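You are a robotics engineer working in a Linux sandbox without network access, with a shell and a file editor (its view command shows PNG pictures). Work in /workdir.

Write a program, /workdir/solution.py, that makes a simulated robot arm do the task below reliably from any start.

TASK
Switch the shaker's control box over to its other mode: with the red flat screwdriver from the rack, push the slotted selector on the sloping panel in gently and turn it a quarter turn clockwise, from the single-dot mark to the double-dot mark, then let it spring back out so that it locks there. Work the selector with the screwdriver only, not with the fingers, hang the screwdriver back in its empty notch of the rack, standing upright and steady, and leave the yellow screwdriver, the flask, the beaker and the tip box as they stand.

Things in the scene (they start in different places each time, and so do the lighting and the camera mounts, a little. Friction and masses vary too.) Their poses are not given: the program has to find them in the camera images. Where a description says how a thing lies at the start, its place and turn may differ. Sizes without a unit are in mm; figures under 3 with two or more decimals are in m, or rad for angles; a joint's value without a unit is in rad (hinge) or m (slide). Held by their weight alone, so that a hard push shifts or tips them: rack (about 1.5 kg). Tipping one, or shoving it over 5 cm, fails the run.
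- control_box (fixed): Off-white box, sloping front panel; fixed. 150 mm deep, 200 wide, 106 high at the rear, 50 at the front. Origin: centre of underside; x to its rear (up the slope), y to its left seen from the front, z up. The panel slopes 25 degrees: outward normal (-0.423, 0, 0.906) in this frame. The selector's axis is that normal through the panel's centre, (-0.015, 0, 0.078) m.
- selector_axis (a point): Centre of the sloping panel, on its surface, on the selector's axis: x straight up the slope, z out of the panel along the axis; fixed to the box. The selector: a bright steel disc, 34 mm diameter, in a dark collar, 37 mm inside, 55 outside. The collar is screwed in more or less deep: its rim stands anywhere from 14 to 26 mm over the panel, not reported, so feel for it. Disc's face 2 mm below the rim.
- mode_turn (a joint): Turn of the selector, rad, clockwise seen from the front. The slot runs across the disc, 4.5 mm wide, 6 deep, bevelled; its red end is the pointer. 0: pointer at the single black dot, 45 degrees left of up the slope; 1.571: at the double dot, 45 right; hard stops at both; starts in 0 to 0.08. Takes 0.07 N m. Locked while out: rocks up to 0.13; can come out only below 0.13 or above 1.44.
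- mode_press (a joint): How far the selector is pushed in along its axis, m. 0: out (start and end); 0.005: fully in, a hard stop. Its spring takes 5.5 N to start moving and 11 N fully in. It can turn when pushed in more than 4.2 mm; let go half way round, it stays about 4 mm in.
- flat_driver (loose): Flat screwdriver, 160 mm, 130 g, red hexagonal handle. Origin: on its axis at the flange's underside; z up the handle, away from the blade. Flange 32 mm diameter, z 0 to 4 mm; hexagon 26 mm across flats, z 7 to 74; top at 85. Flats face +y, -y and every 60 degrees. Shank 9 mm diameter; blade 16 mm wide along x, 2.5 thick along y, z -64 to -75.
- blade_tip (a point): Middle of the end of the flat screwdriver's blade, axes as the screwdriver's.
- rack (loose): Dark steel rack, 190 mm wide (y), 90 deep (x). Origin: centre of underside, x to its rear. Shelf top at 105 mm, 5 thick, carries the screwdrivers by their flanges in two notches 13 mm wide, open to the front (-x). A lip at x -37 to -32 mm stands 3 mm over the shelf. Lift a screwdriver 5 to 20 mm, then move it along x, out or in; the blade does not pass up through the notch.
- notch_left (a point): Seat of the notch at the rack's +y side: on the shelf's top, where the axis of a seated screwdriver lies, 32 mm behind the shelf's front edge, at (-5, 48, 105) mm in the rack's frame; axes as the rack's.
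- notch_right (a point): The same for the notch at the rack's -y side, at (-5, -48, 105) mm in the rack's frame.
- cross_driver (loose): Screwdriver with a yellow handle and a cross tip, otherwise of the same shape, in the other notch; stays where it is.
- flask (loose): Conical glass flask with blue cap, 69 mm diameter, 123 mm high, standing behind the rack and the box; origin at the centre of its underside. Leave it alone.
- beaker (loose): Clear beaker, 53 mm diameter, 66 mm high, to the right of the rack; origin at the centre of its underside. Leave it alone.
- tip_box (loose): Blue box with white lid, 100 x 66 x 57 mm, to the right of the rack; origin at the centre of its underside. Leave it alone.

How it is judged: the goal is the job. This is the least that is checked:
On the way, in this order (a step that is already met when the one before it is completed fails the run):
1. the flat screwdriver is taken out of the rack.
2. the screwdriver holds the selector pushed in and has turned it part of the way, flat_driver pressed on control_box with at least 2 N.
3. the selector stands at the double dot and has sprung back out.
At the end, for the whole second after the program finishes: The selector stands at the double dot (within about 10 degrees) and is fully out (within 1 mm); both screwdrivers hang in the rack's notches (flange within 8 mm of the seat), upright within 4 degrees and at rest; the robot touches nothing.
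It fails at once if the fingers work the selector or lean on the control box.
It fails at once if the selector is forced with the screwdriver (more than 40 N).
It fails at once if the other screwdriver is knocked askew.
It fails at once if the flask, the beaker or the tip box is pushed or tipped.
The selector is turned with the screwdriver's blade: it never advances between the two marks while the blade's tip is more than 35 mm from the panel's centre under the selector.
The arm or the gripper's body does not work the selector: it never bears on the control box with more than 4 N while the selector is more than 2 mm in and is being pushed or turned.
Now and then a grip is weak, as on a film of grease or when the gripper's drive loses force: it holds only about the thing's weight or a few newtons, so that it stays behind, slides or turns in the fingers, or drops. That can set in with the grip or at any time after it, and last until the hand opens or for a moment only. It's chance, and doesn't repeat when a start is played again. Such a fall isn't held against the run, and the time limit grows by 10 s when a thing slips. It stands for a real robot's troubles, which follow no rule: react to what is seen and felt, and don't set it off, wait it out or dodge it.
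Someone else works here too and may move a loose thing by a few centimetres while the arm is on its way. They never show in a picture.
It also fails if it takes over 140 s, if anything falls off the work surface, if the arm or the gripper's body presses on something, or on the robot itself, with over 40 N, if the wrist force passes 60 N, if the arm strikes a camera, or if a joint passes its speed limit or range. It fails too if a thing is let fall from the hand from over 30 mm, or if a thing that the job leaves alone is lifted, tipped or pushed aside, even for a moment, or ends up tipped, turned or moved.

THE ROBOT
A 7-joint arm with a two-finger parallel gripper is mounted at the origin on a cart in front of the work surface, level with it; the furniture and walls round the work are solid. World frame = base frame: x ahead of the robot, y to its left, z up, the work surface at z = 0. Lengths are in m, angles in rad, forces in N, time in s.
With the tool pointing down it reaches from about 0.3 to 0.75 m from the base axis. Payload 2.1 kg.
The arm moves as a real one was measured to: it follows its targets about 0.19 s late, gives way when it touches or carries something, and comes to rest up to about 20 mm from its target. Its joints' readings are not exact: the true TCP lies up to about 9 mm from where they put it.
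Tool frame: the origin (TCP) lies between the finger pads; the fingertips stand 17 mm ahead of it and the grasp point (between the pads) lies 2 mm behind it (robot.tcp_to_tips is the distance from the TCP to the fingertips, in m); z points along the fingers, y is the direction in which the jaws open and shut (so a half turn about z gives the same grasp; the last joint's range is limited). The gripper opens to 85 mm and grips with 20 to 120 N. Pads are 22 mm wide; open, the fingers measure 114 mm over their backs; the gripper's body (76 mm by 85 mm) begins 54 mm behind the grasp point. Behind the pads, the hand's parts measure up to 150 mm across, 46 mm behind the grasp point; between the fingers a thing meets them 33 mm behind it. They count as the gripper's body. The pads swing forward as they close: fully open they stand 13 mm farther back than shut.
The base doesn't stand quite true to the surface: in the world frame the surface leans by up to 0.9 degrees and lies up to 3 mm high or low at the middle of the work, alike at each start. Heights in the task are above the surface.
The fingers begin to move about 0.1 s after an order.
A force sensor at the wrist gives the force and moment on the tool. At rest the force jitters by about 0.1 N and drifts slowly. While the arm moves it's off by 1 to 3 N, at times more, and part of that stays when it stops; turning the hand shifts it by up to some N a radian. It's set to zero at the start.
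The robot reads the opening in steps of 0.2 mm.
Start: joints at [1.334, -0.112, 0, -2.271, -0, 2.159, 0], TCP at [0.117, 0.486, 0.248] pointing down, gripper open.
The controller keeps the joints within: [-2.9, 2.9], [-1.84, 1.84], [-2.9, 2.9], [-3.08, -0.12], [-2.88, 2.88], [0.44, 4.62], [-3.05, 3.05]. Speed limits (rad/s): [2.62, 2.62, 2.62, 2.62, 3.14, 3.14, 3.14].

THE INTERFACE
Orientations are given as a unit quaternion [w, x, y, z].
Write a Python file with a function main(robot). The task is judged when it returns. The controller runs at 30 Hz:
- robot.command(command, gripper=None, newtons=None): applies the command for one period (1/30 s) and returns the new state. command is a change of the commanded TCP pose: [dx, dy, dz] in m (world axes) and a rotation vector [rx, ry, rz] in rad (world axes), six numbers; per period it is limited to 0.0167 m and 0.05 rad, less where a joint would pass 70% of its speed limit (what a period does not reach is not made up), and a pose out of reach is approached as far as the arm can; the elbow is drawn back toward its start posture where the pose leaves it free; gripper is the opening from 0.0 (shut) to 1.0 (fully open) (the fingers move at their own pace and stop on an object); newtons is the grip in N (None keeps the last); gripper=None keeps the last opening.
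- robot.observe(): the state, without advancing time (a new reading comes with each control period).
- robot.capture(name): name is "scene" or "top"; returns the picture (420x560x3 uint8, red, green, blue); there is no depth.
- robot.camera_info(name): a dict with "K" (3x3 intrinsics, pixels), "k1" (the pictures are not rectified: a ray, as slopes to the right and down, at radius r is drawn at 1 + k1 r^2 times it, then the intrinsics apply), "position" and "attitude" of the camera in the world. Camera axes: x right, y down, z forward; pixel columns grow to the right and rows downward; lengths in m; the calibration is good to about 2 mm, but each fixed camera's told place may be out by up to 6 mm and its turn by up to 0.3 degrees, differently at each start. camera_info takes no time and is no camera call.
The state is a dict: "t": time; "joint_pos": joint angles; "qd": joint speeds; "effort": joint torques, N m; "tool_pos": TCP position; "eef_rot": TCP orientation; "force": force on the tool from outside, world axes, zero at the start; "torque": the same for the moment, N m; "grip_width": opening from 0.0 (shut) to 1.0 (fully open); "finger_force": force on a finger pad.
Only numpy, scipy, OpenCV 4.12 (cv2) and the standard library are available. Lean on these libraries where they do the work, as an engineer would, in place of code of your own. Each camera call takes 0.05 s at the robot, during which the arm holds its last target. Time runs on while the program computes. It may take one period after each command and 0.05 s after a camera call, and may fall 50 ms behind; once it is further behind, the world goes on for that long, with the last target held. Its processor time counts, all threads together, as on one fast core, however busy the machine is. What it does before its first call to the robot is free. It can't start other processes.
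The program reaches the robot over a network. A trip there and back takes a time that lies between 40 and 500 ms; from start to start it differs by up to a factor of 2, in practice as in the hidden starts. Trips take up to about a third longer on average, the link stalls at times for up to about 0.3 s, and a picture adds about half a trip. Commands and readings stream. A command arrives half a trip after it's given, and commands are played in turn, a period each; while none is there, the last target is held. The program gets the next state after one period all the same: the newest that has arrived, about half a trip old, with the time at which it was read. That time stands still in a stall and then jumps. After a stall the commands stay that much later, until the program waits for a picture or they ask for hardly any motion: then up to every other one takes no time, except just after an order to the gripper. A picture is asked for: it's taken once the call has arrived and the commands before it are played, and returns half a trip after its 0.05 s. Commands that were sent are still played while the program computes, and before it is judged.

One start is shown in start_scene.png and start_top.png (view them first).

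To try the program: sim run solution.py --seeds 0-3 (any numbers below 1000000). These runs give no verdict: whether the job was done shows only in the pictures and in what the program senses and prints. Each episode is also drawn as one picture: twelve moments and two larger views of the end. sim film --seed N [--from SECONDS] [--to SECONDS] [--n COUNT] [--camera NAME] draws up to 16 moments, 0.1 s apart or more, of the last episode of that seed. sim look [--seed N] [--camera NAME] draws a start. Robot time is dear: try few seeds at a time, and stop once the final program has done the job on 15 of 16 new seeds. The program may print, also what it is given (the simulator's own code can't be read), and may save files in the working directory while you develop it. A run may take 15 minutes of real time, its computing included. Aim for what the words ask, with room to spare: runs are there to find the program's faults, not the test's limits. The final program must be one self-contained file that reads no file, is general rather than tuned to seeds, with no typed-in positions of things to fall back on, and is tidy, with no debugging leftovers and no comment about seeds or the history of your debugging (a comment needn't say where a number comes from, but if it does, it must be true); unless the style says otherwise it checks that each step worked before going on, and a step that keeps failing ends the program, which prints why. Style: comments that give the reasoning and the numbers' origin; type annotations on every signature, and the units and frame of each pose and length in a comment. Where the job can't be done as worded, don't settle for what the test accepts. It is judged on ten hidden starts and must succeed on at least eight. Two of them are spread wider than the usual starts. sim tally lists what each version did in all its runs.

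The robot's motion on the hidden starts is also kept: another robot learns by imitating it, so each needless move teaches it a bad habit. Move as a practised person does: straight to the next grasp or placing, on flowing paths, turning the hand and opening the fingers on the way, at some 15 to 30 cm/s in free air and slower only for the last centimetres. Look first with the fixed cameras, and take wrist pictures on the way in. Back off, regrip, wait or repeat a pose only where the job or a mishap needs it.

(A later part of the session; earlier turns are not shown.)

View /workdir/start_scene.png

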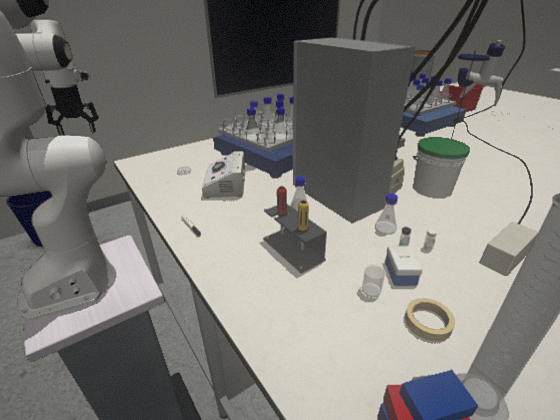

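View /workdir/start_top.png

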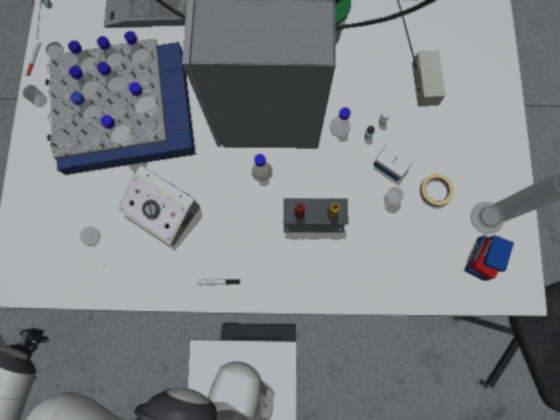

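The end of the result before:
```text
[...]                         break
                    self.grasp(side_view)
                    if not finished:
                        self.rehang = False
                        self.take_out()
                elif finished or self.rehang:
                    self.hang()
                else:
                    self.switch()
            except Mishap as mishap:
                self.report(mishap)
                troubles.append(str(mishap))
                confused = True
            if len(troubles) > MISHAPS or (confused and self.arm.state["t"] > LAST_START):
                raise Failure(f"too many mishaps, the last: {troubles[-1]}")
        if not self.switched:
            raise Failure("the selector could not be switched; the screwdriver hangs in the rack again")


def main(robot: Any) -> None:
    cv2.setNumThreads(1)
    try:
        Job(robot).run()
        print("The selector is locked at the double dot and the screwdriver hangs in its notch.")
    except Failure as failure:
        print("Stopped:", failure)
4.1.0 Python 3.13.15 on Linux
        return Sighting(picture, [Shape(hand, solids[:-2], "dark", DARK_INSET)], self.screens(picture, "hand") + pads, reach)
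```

```bash
cd /workdir && export OMP_NUM_THREADS=1 && python3 - <<'P'
import sys; sys.path.insert(0,'dev')
from ed import *
J='src/d_job.py'; V='src/b_vision.py'; A='src/c_arm.py'
edit(J,'GRIP = 90.0  # N','GRIP = 90.0  # N: firm, for the pads alone keep the handle from sliding and swinging under the push',
'HOVER = 0.070  # m above the grasp: the fingertips clear the handles\' tops by 25 mm','HOVER = 0.070  # m above the grasp: the fingertips clear the handles\' tops by some 25 mm',
'# rad that pads and handle give while driving (measured)','# rad that the wrist and the grip give while driving (measured)',
'the arm delivers 1 to 6 more (measured)','the arm delivers up to 11 more (measured)',
'        moved = scene.follow_rack(pictures)  # someone','        scene.follow_rack(pictures)  # someone',
"print('moved', moved, ","print('rack', ",
'''        aside = np.linalg.norm(gap(goal, arm.goal)[:2]) > 0.005
        if not arm.glide([(above @ goal, 0.1)] * int(aside) + [(goal, 0.065)], np.eye(4), APPROACH_OPENING, bumped):
''','''        legs = [(goal, 0.065)]
        if np.linalg.norm(gap(goal, arm.goal)[:2]) > 0.005:  # get over the handle before going down round it
            legs.insert(0, (above @ goal, 0.1))
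        if not arm.glide(legs, np.eye(4), APPROACH_OPENING, bumped):
''',
'''        arm.glide([(back, 0.09)] + [(pose((0, 0, rise)) @ back, 0.12)] * int(rise > 0.012), np.eye(4), APPROACH_OPENING)
''','''        legs = [(back, 0.09)]
        if rise > 0.012:  # m: a leaning hand has not gained the whole height yet
            legs.append((pose((0, 0, rise)) @ back, 0.12))
        arm.glide(legs, np.eye(4), APPROACH_OPENING)
''','rise = max(SEAT[2] + GRASP[2, 3] + HOVER - back[2, 3], 0)','rise = HOVER_HEIGHT - back[2, 3]',
'if arm.goal[2, 3] < SEAT[2] + GRASP[2, 3] + HOVER - 0.012:','if arm.goal[2, 3] < HOVER_HEIGHT - 0.012:',
'LIFT = 0.012','HOVER_HEIGHT = SEAT[2] + GRASP[2, 3] + HOVER  # m, world, of the TCP there\nLIFT = 0.012',
'"""Take the fallen screwdriver from the bench and bring it upright in front of its notch."""','"""Grasp the fallen screwdriver where it lies."""',
'''    def grip_flats(self) -> None:
''','''    def grip_flats(self) -> None:
        """Close on the hanging handle; a weak grip, or one on its corners, gets a second try."""
''','''    def grasp(self, first_view: Picture) -> None:
''','''    def grasp(self, first_view: Picture) -> None:
        """Go over the red handle, look again, and take hold of it from above."""
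''','''    def switch(self) -> None:
''','''    def switch(self) -> None:
        """One try at the selector; after a failed one the blade is back at STAND_OFF."""
''','''    def hang(self) -> None:
''','''    def hang(self) -> None:
        """Bring the screwdriver from wherever the hand holds it to its seat."""
''','''    def run(self) -> None:
''','''    def run(self) -> None:
        """Choose each step by where the screwdriver is, so that the job can go on from any mishap."""
''',
'''        def at(x: float, z: float) -> Array:
''','''        def at(x: float, z: float) -> Array:  # the tool's pose as read, for the flange's place (m) from its seat
''','''        def at(x: float) -> Array:
''','''        def at(x: float) -> Array:  # the tool's pose as read, for the lifted flange's x (m) from its seat
''','''        def force() -> Array:
''','''        def force() -> Array:  # N, the rack's axes
''',
'''        self.set_down(at(-0.002, 0.003), at(-0.002, -0.0015))''','''        # Stopping 2 mm short of the seat keeps the shank off the notch's end.
        self.set_down(at(-0.002, 0.003), at(-0.002, -0.0015))''',
'''        if scene.driver_pose(scene.state, arm.joints)[2, 2] < 0.7:
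''','''        if scene.driver_pose(scene.state, arm.joints)[2, 2] < 0.7:  # more than 45 degrees from upright
''','''            if self.switched and self.selector < 1.3:
''','''            if self.switched and self.selector < 1.3:  # rad: the 1.44 at which it locks, less the reading's noise
''','''        return self.arm.opening < 0.018
''','''        return self.arm.opening < 0.018  # m: well under the handle's 26 mm
''','''            if second - best > 6:
''','''            if second - best > 6:  # a smaller lead has been seen to be wrong
''',
'''                self.rehang |= bool(self.grip''','''                # Only opening the hand mends a weak grip, and only the rack holds the screwdriver meanwhile.
                # A slip within 12 mm and 0.1 rad, once measured, does not hinder the work.
                self.rehang |= bool(self.grip''',
'''            if self.misses:
''','''            if self.misses:  # an earlier try may have left it anywhere
''',
'''        for _ in range(40):
            arm.step(pose((0, 0, -0.003''','''        for _ in range(40):  # feel for the shelf at 3 mm/s, 4 mm at most
            arm.step(pose((0, 0, -0.003''',
'''        for _ in range(60):
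''','''        for _ in range(60):  # 2 s: the fingers' travel, the slowest trip and a stall
''',
'''        """World pose of the tool on the fallen screwdriver, and the joints (rad) for that pose raised to SWING_HEIGHT.
''','''        """World pose of the tool on the fallen screwdriver, and the joints (rad) for it raised to SWING_HEIGHT.
''',
'''        for least_room in (0.008, 0.001):  # m
            for lean, along in product(np.radians([45, 35, 25, 12]), (0.040, 0.056, 0.026, 0.066)):
                ahead = -np.cos(lean) * up - np.sin(lean) * axis
                options = []
                for jaws in (across, -across):
                    tool = pose(carry(driver, (0, 0, along)) + 0.009 * up)  # the pads' corners just clear the bench
                    tool[:3, :3] = np.c_[np.cross(jaws, ahead), jaws, ahead]
                    high = posture_for(pose((0, 0, SWING_HEIGHT - tool[2, 3])) @ tool)
                    if high is not None and posture_for(tool) is not None and all(
                            self.room(pose((0, 0, z)) @ tool, PICK_OPENING) > least_room for z in (0, 0.03, 0.06, 0.1)):
                        options.append((abs(high[6]), tool, high))
                if options:
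                    return options[np.argmin([option[0] for option in options])][1:]
''','''        # Each best first: room round the hand (m), its lean (rad), its place along the handle (m).
        for room, lean, along in product((0.008, 0.001), np.radians([45, 35, 25, 12]), (0.040, 0.056, 0.026, 0.066)):
            ahead = -np.cos(lean) * up - np.sin(lean) * axis
            options = []
            for jaws in (across, -across):
                tool = pose(carry(driver, (0, 0, along)) + 0.009 * up)  # the pads' corners just clear the bench
                tool[:3, :3] = np.c_[np.cross(jaws, ahead), jaws, ahead]
                high = posture_for(pose((0, 0, SWING_HEIGHT - tool[2, 3])) @ tool)
                if high is not None and posture_for(tool) is not None and all(
                        self.room(pose((0, 0, z)) @ tool, PICK_OPENING) > room for z in (0, 0.03, 0.06, 0.1)):
                    options.append((tool, high))
            if options:
                return options[np.argmin([abs(high[6]) for _, high in options])]
''')
edit(V,'''        return Sighting(picture, [Shape(hand, solids[:-2], "dark", DARK_INSET)], self.screens(picture, "hand") + pads, reach)
''','''        return Sighting(picture, [Shape(hand, solids[:-2], "dark", DARK_INSET)],
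                        self.screens(picture, "hand") + pads, reach)
''','''        play = (0.003, 0.0003, 0.005, 0.003, 0.05, 0.005)
''','''        play = (0.003, 0.0003, 0.005, 0.003, 0.05, 0.005)  # m and rad, tool frame: of a pose found afresh
''','''        if fresh_fit < kept_fit +''','''        # A slide of 12 mm costs the old pose about 0.3 of its fit (measured).
        if fresh_fit < kept_fit +''')
edit(A,'''        self.delay = 0.7  # s from a command to the reading that shows its effect
''','','class Arm:','class Arm:','PERIOD = 1 / 30\n','PERIOD = 1 / 30\nDELAY = 0.7  # s from a command to the reading that shows its effect: the slowest trip and the arm\'s lag (task)\n',
'round(self.delay / PERIOD)','round(DELAY / PERIOD)')
edit(J,'arm.delay','DELAY')
P
cat > dev/final.sh <<'P'
#!/bin/bash
cd /workdir; cat src/*.py | grep -v '#DBG' > solution.py
python3 -m pyflakes solution.py; awk 'length>120' solution.py
python3 - <<'Q'
import ast,re
s=open('/workdir/solution.py').read(); t=ast.parse(s)
for n in ast.walk(t):
    if isinstance(n,ast.Lambda): print('lambda',n.lineno)
    if isinstance(n,ast.FunctionDef):
        a=n.args; 
        if n.returns is None or any(x.annotation is None and x.arg!='self' for x in a.args+a.kwonlyargs+[v for v in (a.vararg,a.kwarg) if v]): print('unannotated',n.name)
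        if len(re.findall(r'\b%s\b'%n.name,s))<2: print('unused',n.name)
for n in t.body:
    if isinstance(n,ast.Assign):
        for m in ast.walk(n.targets[0]):
            if isinstance(m,ast.Name) and len(re.findall(r'\b%s\b'%m.id,s))<2: print('unused',m.id)
print(len(s.splitlines()),'lines')
Q
P
chmod +x dev/final.sh; dev/final.sh; sed -n '/def find_slot/,/def let_spring_out/p' solution.py; sed -n '/def find_fallen/,/def selector_turn/p' solution.py
```

```text
unused main
1831 lines
    def find_slot(self, touch: Touch) -> float:
        """Lower the blade into the slot, feeling for it if need be; returns the face's height (m) when out."""
        sunk = 0.004 if 0.13 < self.selector < 1.44 else 0.0  # left half way, it stays in (task)

        def in_slot() -> bool:
            return touch.where()[2] < -sunk - SLOT_DEPTH / 2 and touch.force()[2] < SPRING

        def landed() -> bool:
            return in_slot() or touch.force()[2] > 2.5 or self.hand_is_empty()

        if not (touch.ramp(0.9, landed, z=-sunk - SLOT_DEPTH) or touch.ramp(1.5, landed, z=-sunk - 0.009)):
            raise Mishap("the blade does not reach the disc")
        if in_slot() or touch.ramp(0.4, in_slot, z=touch.where()[2] - 0.001, newtons=4):
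            return 0.0
        level = touch.slide_into_slot(np.copysign(0.007, touch.force()[1]))  # first the way the bevel pushes
        if level is None:
            self.blade_misfits[0] += 12  # as telling as a fair picture
            raise Mishap("the blade does not find the slot")
        return level + sunk

    def press_and_turn(self, touch: Touch, level: float) -> None:
        """Push the selector in and turn it up to its stop. touch.turn counts from where the slot stood."""
        arm = self.arm
        bottom = level - SLOT_DEPTH - STROKE
        torques: list[float] = []

        def pressed() -> bool:
            return touch.where()[2] < bottom + 0.004 and touch.force()[2] > 11.5

        def resisted() -> bool:
            force = touch.force()[2]
            # A slow correction of the push. Too little would lock the selector, a few N too many do no harm.
            shortfall = np.clip(force, PRESS - 0.5, 22) - force
            if arm.stale < 3:
                touch.newtons = float(np.clip(touch.newtons + PERIOD * shortfall, 10, 20))
            if 0.25 < touch.turned() < 0.7:  # past the play, and before the turn has shifted the sensor's zero
                torques.append(touch.torque())
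            return touch.torque() > 0.2 or self.hand_is_empty()  # it takes 0.07 N m (task)

        touch.place[1] = touch.where()[1]
        touch.ramp(0.9, z=bottom, newtons=PRESS)
        if not (touch.ramp(0.8, pressed) or touch.ramp(1.5, pressed, turn=0.08, newtons=PRESS + 5)):
            raise Mishap("the selector does not go in with the blade in its slot")
        start, end = self.selector, np.pi / 2 + SLOT_PLAY + WIND_UP - self.selector
        stopped = touch.ramp(0.7 + end / 0.95, resisted, z=touch.where()[2], turn=end) or touch.ramp(0.1, resisted)
        if stopped:
            touch.turn = touch.turned()
        if not stopped and torques and np.median(torques) < 0.035:
            # It has turned on the disc's face, which therefore lies lower than it seemed.
            self.scene.belief.mean[RIM] += touch.where()[2] + STROKE
            raise Mishap("the blade turned without the selector")
        self.selector = float(np.clip(start + touch.turn - SLOT_PLAY - WIND_UP, start, np.pi / 2))

    def let_spring_out(self, touch: Touch) -> bool:
    def find_fallen(self, top: Picture, side_view: Picture) -> bool:
        """Look for the red screwdriver where the first picture from above showed nothing red."""
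        fresh = top.channels["red"] - np.maximum(self.backdrop["top"].channels["red"], 0) > 15
        count, labels, sizes, _ = cv2.connectedComponentsWithStats(fresh.astype(np.uint8))
        if count < 2 or sizes[1:, cv2.CC_STAT_AREA].max() < 110:  # the whole handle covers some 200 pixels
            return False
        pixels = np.argwhere(labels == 1 + np.argmax(sizes[1:, cv2.CC_STAT_AREA]))[:, ::-1]
        # It may lie on something: the side view tells how high.
        heights = np.arange(0.014, 0.13, 0.006)
        red = [side_view.sample("red", side_view.project(self.state, top.locate(self.state, pixels, z))[0]).mean()
               for z in heights]
        points = top.locate(self.state, pixels, heights[np.argmax(red - 150 * heights)])
        middle = points.mean(0)
        yaw = heading(np.linalg.svd(points - middle, full_matrices=False)[2][0])
        self.held, self.lying = None, pose(middle, (0, 0, yaw)) @ pose(rotvec=(0, np.pi / 2, 0)) @ pose((0, 0, -0.0414))
        end_for_end = pose((0, 0, 2 * 0.0414), (0, np.pi, 0))  # about the middle of the red part
        ways, shanks = [], []
        for _ in range(2):
            self.belief.reset(DRIVER, 0, (0.006, 0.006, 0.006, 0.1, 0.1, 0.001))
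            fit = max(absorb(self.belief, [self.handle_sighting(picture, 2) for picture in (top, side_view)]))
            ways.append(self.driver_pose(self.state, top.joints))
            shanks.append(self.new_lines(top, ways[-1]) + self.new_lines(side_view, ways[-1]))
            self.lying = ways[-1] @ end_for_end
        self.lying = ways[np.argmax(shanks)]
        self.belief.reset(DRIVER, 0, 0.001)
        return fit > 0.4 and max(shanks) > 2 * min(shanks)

    def selector_turn(self, picture: Picture) -> float | None:
```

```bash
cd /workdir && export OMP_NUM_THREADS=1 && python3 - <<'P'
import sys; sys.path.insert(0,'dev')
from ed import *
edit('src/d_job.py','''            if not self.let_spring_out(touch) or self.selector < 1.44:
                raise Mishap("the selector has not locked at the double dot")
            self.switched = True
''','''            if not self.let_spring_out(touch) or self.selector < 1.0:  # it comes out only at either mark (task)
                raise Mishap("the selector has not locked at the double dot")
            self.selector, self.switched = np.pi / 2, True
''','''        if not stopped and torques and np.median(torques) < 0.035:
''','''        if not stopped and torques and np.median(torques) < 0.035:  # N m: half of what the selector takes
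''')
P
dev/final.sh; sim run solution.py --seeds 100-105
```

```text
unused main
1831 lines
seed 100: ran (42.45 s, 0.44 s of it while the program computed)
  peaks (forces smoothed over 0.04 s; joint_speed as a share of its limit): {'wrist_N': 17.37, 'joint_speed': 0.36}
  printed:
    The selector is locked at the double dot and the screwdriver hangs in its notch.
seed 101: ran (36.34 s, 0.69 s of it while the program computed)
  peaks (forces smoothed over 0.04 s; joint_speed as a share of its limit): {'wrist_N': 17.36, 'joint_speed': 0.5}
  printed:
    9.9 s: the handle slipped as it was lifted
    The selector is locked at the double dot and the screwdriver hangs in its notch.
seed 102: ran (41.37 s, 0.54 s of it while the program computed)
  peaks (forces smoothed over 0.04 s; joint_speed as a share of its limit): {'wrist_N': 15.43, 'joint_speed': 0.43}
  printed:
    9.9 s: the handle slipped as it was lifted
    The selector is locked at the double dot and the screwdriver hangs in its notch.
seed 103: ran (37.58 s, 1.04 s of it while the program computed)
  peaks (forces smoothed over 0.04 s; joint_speed as a share of its limit): {'wrist_N': 17.53, 'joint_speed': 0.52}
  printed:
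    The selector is locked at the double dot and the screwdriver hangs in its notch.
seed 104: ran (36.28 s, 0.81 s of it while the program computed)
  peaks (forces smoothed over 0.04 s; joint_speed as a share of its limit): {'wrist_N': 17.05, 'joint_speed': 0.36}
  printed:
    The selector is locked at the double dot and the screwdriver hangs in its notch.
seed 105: ran (48.12 s, 0.73 s of it while the program computed)
  peaks (forces smoothed over 0.04 s; joint_speed as a share of its limit): {'wrist_N': 17.37, 'joint_speed': 0.38}
  printed:
    9.6 s: the grip weakened
    The selector is locked at the double dot and the screwdriver hangs in its notch.
seed 100 drawn, picture: /workdir/pics/film_71_100.png
seed 101 drawn, picture: /workdir/pics/film_71_101.png
seed 102 drawn, picture: /workdir/pics/film_71_102.png
seed 103 drawn, picture: /workdir/pics/film_71_103.png
seed 104 drawn, picture: /workdir/pics/film_71_104.png
seed 105 drawn, picture: /workdir/pics/film_71_105.png
6 run
```

```bash
cd /workdir && sim tally | tail -2; cat > dev/ends.py <<'P'
import cv2,sys,glob,numpy as np
ims=[]
for s in sys.argv[1:]:
    f=sorted(glob.glob('pics/film_*_%s.png'%s),key=lambda n:int(n.split('_')[1]))[-1]; a=cv2.imread(f)[675:]
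    t=a[150:370,150:450]; c=a[100:340,760:1060][:220]
    im=cv2.resize(np.hstack([t,c]),None,fx=1.6,fy=1.6,interpolation=cv2.INTER_CUBIC); cv2.putText(im,s,(5,25),0,.9,(0,0,255),2); ims.append(im)
ims+=[np.zeros_like(ims[0])]*(len(ims)%2)
cv2.imwrite('pics/m.png',np.vstack([np.hstack(ims[i:i+2]) for i in range(0,len(ims),2)]))
P
python3 dev/ends.py 100 101 102 103 104 105; sim film --seed 101 --from 8.2 --to 13.7 --n 12;  sim film --seed 102 --from 8.2 --to 13.7 --n 12
```

View /workdir/pics/m.png

```text
version 19, dev/g4.py: 1 runs, on seeds 20; peak wrist force 23 N, highest fall 4 mm, largest shift of a thing to be left alone 0 mm
version 20, solution.py as it stands: 6 runs, on seeds 100-105; peak wrist force 18 N, highest fall 0 mm, largest shift of a thing to be left alone 0 mm
picture: /workdir/pics/part_2_101.png
picture: /workdir/pics/part_3_102.png
```

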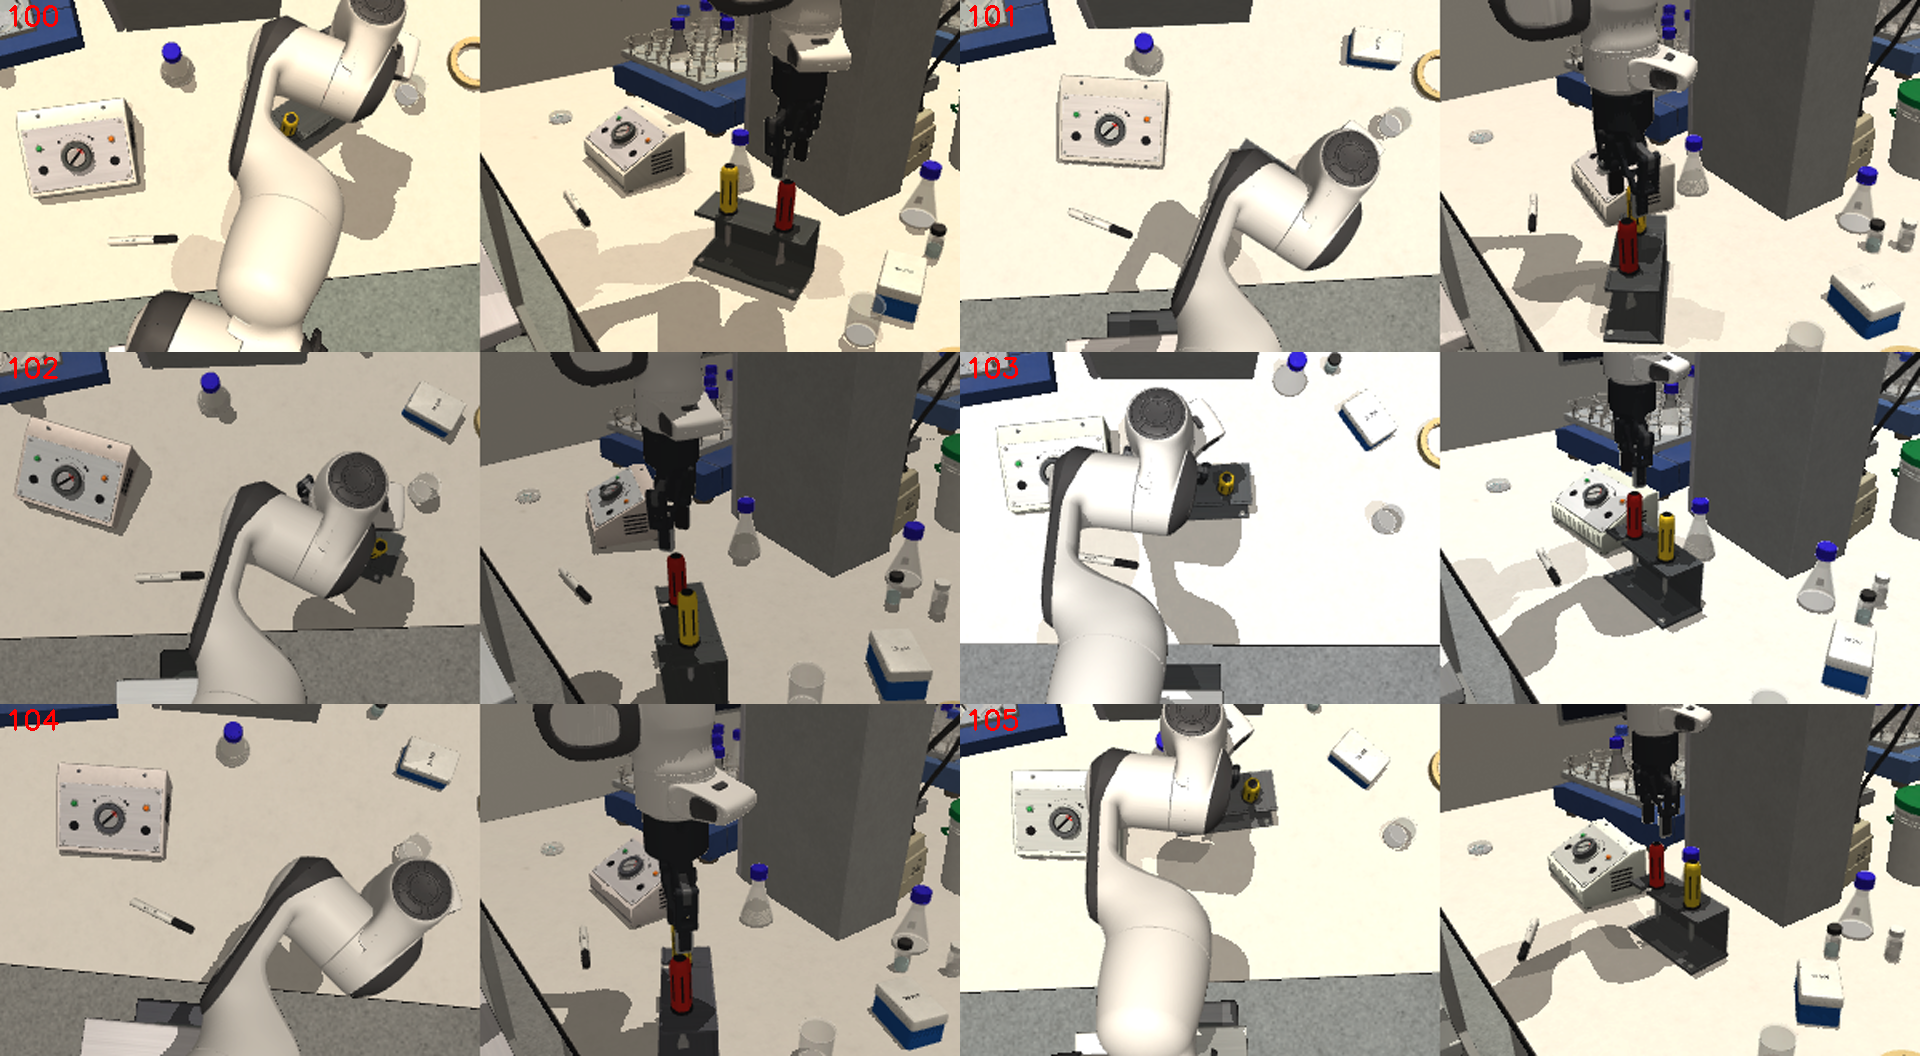

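```bash
cd /workdir && python3 - <<'P'
import cv2,numpy as np
for n in ('part_2_101','part_3_102'): print(cv2.imread('pics/%s.png'%n).shape)
rows=[]
for n,(cx,cy) in (('part_2_101',(0.465,0.56)),('part_3_102',(0.47,0.52))):
    a=cv2.imread('pics/%s.png'%n); H,W=a.shape[:2]; c=4; w=W//c; h=w*3//4; T=[]
    for k in range(12):
        t=a[k//c*h:(k//c+1)*h,k%c*w:(k%c+1)*w]; x,y=int(cx*w),int(cy*h); r=w//16
        T.append(cv2.resize(t[y-2*r:y+r+r//2,x-r:x+r],(160,280),interpolation=cv2.INTER_CUBIC))
    rows.append(np.hstack(T))
cv2.imwrite('pics/m.png',(255*(np.vstack(rows)/255.)**.7).astype(np.uint8))
P
```

View /workdir/pics/m.png

```text
(675, 1200, 3)
(675, 1200, 3)
```

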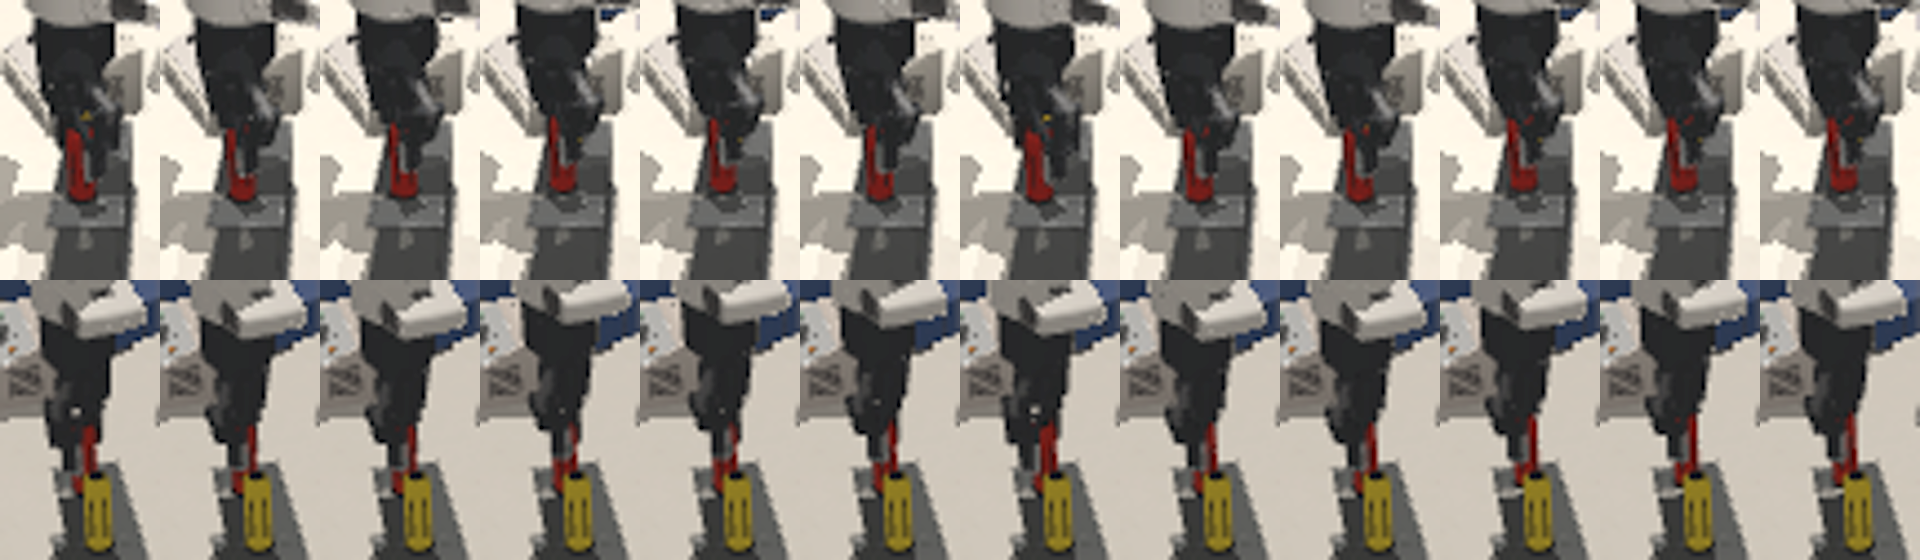

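```bash
cd /workdir && sim run solution.py --seeds 106-115; sim tally | tail -1; python3 dev/ends.py 106 107 108 109 110 111 112 113 114 115
```

View /workdir/pics/m.png

```text
seed 106: ran (43.08 s, 0.64 s of it while the program computed)
  peaks (forces smoothed over 0.04 s; joint_speed as a share of its limit): {'wrist_N': 21.1, 'joint_speed': 0.4}
  printed:
    The selector is locked at the double dot and the screwdriver hangs in its notch.
seed 107: ran (40.66 s, 0.77 s of it while the program computed)
  peaks (forces smoothed over 0.04 s; joint_speed as a share of its limit): {'wrist_N': 18.96, 'joint_speed': 0.39}
  printed:
    10.2 s: the handle slipped as it was lifted
    The selector is locked at the double dot and the screwdriver hangs in its notch.
seed 108: ran (44.3 s, 0.77 s of it while the program computed)
  peaks (forces smoothed over 0.04 s; joint_speed as a share of its limit): {'wrist_N': 19.3, 'joint_speed': 0.35}
  printed:
    13.5 s: the screwdriver ran into something
    The selector is locked at the double dot and the screwdriver hangs in its notch.
seed 109: ran (35.78 s, 0.67 s of it while the program computed)
  peaks (forces smoothed over 0.04 s; joint_speed as a share of its limit): {'wrist_N': 19.86, 'joint_speed': 0.41}
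  printed:
    The selector is locked at the double dot and the screwdriver hangs in its notch.
seed 110: ran (39.12 s, 0.73 s of it while the program computed)
  peaks (forces smoothed over 0.04 s; joint_speed as a share of its limit): {'wrist_N': 17.9, 'joint_speed': 0.4}
  printed:
    9.8 s: the handle slipped as it was lifted
    The selector is locked at the double dot and the screwdriver hangs in its notch.
seed 111: ran (36.61 s, 0.58 s of it while the program computed)
  peaks (forces smoothed over 0.04 s; joint_speed as a share of its limit): {'wrist_N': 18.69, 'joint_speed': 0.33}
  printed:
    The selector is locked at the double dot and the screwdriver hangs in its notch.
seed 112: ran (41.54 s, 0.62 s of it while the program computed)
  peaks (forces smoothed over 0.04 s; joint_speed as a share of its limit): {'wrist_N': 19.96, 'joint_speed': 0.39}
  printed:
    The selector is locked at the double dot and the screwdriver hangs in its notch.
seed 113: ran (33.85 s, 0.58 s of it while the program computed)
  peaks (forces smoothed over 0.04 s; joint_speed as a share of its limit): {'wrist_N': 18.67, 'joint_speed': 0.37}
  printed:
    The selector is locked at the double dot and the screwdriver hangs in its notch.
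seed 114: ran (39.64 s, 0.53 s of it while the program computed)
  peaks (forces smoothed over 0.04 s; joint_speed as a share of its limit): {'wrist_N': 20.6, 'joint_speed': 0.33}
  printed:
    The selector is locked at the double dot and the screwdriver hangs in its notch.
seed 115: ran (39.55 s, 0.6 s of it while the program computed)
  peaks (forces smoothed over 0.04 s; joint_speed as a share of its limit): {'wrist_N': 20.35, 'joint_speed': 0.38}
  printed:
    The selector is locked at the double dot and the screwdriver hangs in its notch.
seed 106 drawn, picture: /workdir/pics/film_81_106.png
seed 107 drawn, picture: /workdir/pics/film_81_107.png
seed 108 drawn, picture: /workdir/pics/film_81_108.png
seed 109 drawn, picture: /workdir/pics/film_81_109.png
seed 110 drawn, picture: /workdir/pics/film_81_110.png
seed 111 drawn, picture: /workdir/pics/film_81_111.png
seed 112 drawn, picture: /workdir/pics/film_81_112.png
seed 113 drawn, picture: /workdir/pics/film_81_113.png
seed 114 drawn, picture: /workdir/pics/film_81_114.png
seed 115 drawn, picture: /workdir/pics/film_81_115.png
10 run
version 20, solution.py as it stands: 16 runs, on seeds 100-115; peak wrist force 21 N, highest fall 2 mm, largest shift of a thing to be left alone 1 mm
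```

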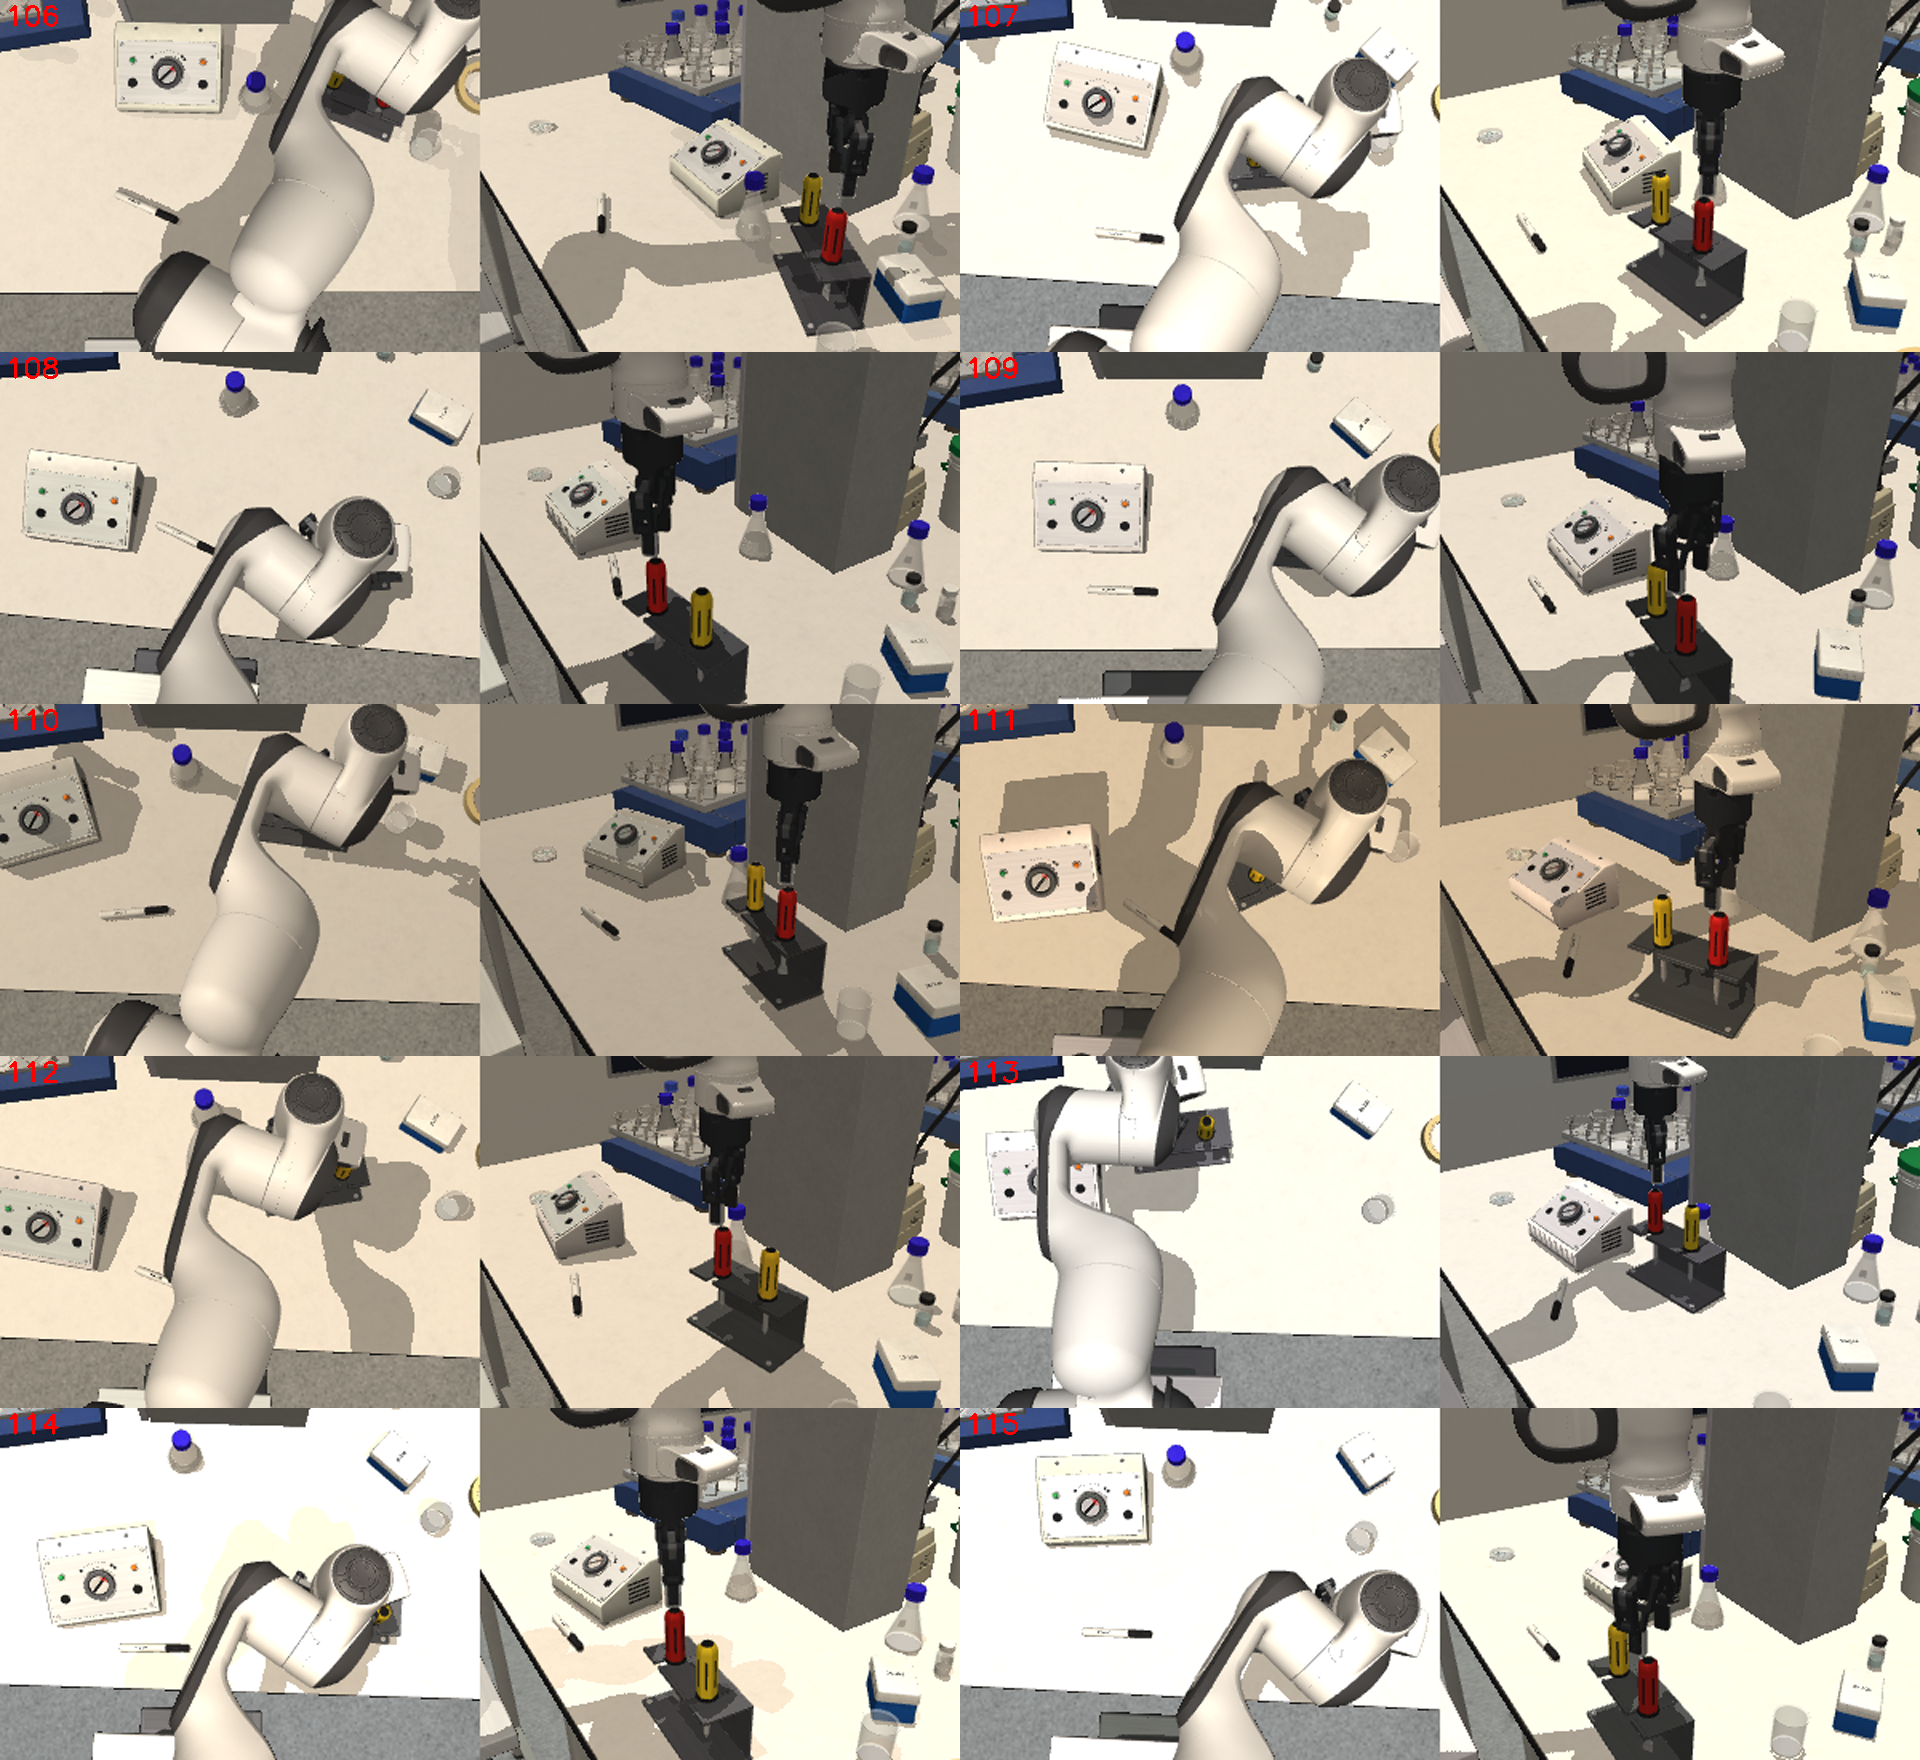

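```bash
cd /workdir && sim film --seed 108 --from 10.6 --to 13.9 --n 12; cp $(ls -t pics/part_*_108.png | head -1) pics/m.png; sim film --seed 108 --from 10.6 --to 13.9 --n 12 --camera top; cp $(ls -t pics/part_*_108.png | head -1) pics/m2.png;  python3 - <<'P'
import cv2,numpy as np
a=cv2.imread('pics/m.png'); T=[]
for k in range(12):
    t=a[k//4*225:(k//4+1)*225,k%4*300:(k%4+1)*300]; T.append(cv2.resize(t[40:190,60:190],None,fx=3,fy=3,interpolation=cv2.INTER_CUBIC))
cv2.imwrite('pics/m.png',np.vstack([np.hstack(T[i:i+4]) for i in (0,4,8)]))
P
```

View /workdir/pics/m.png

```text
picture: /workdir/pics/part_4_108.png
picture: /workdir/pics/part_5_108.png
```

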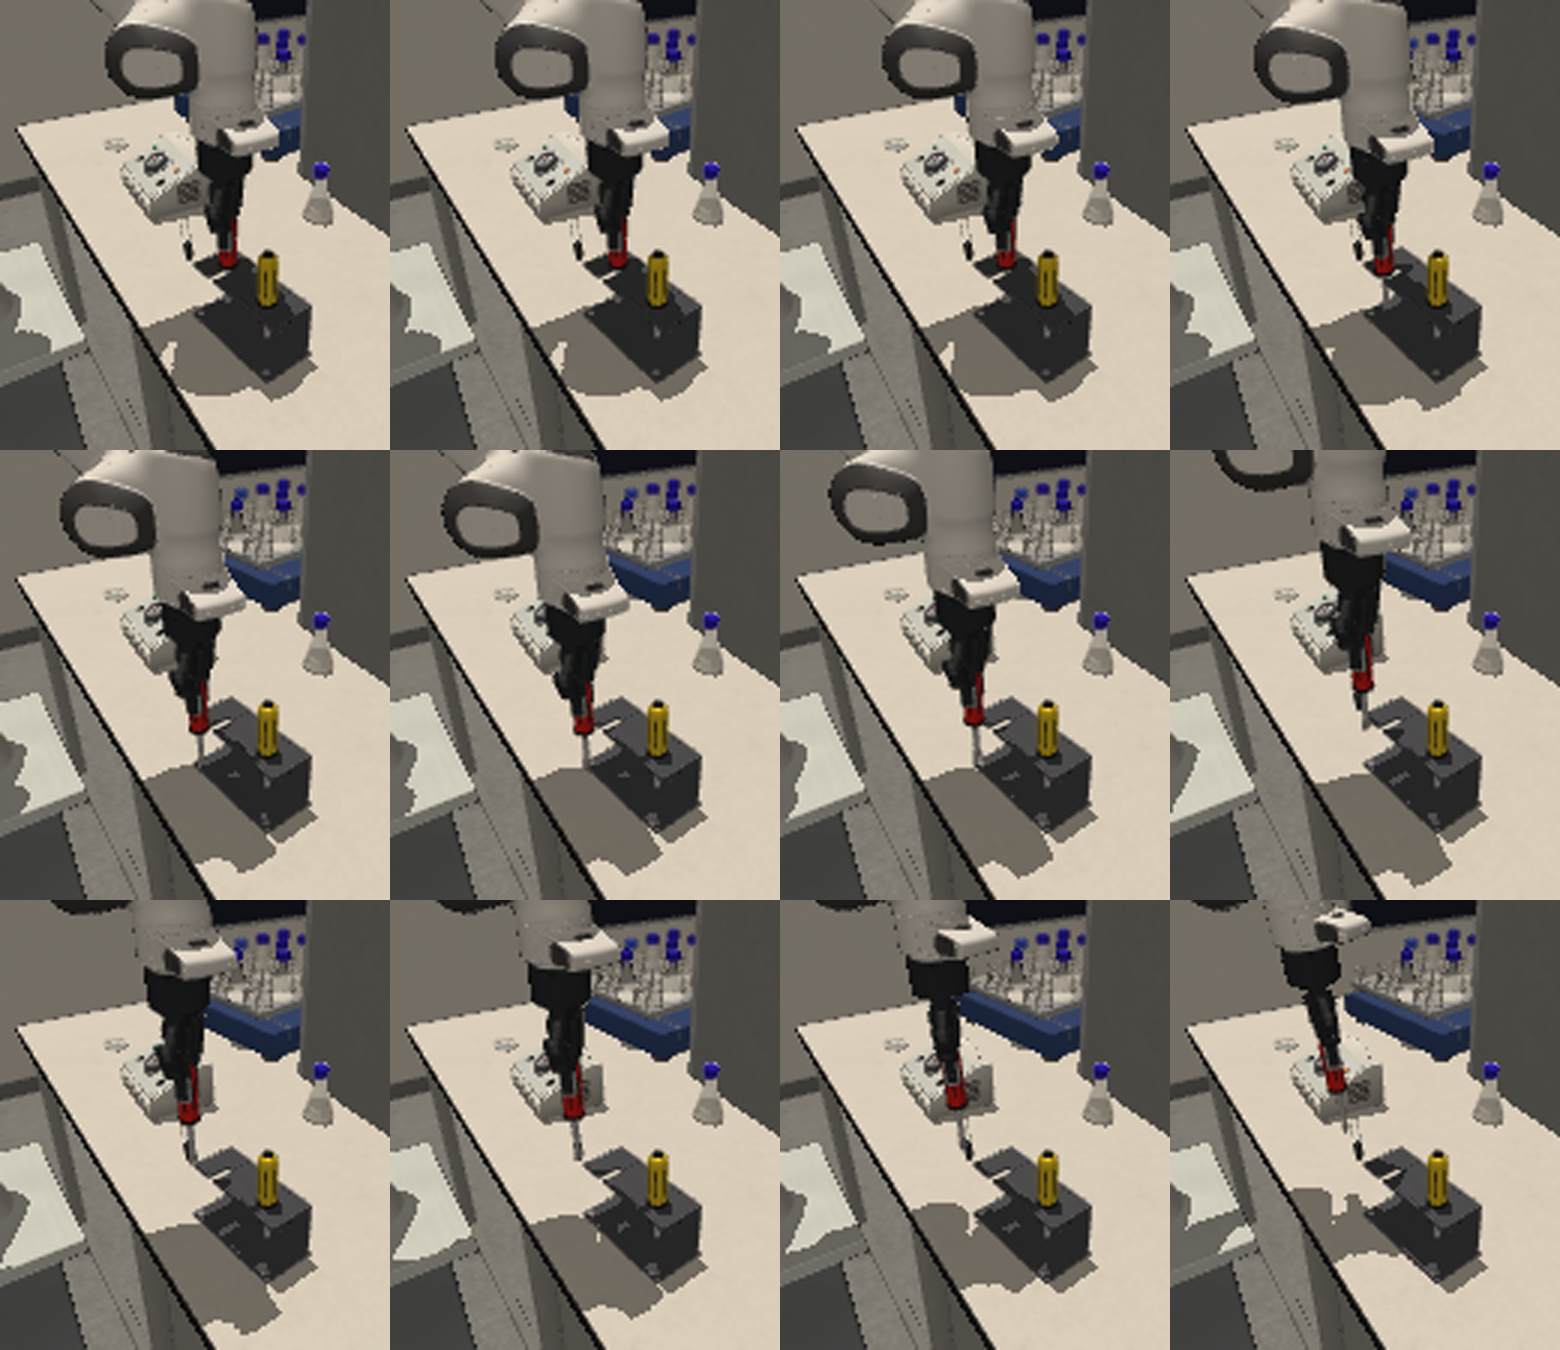

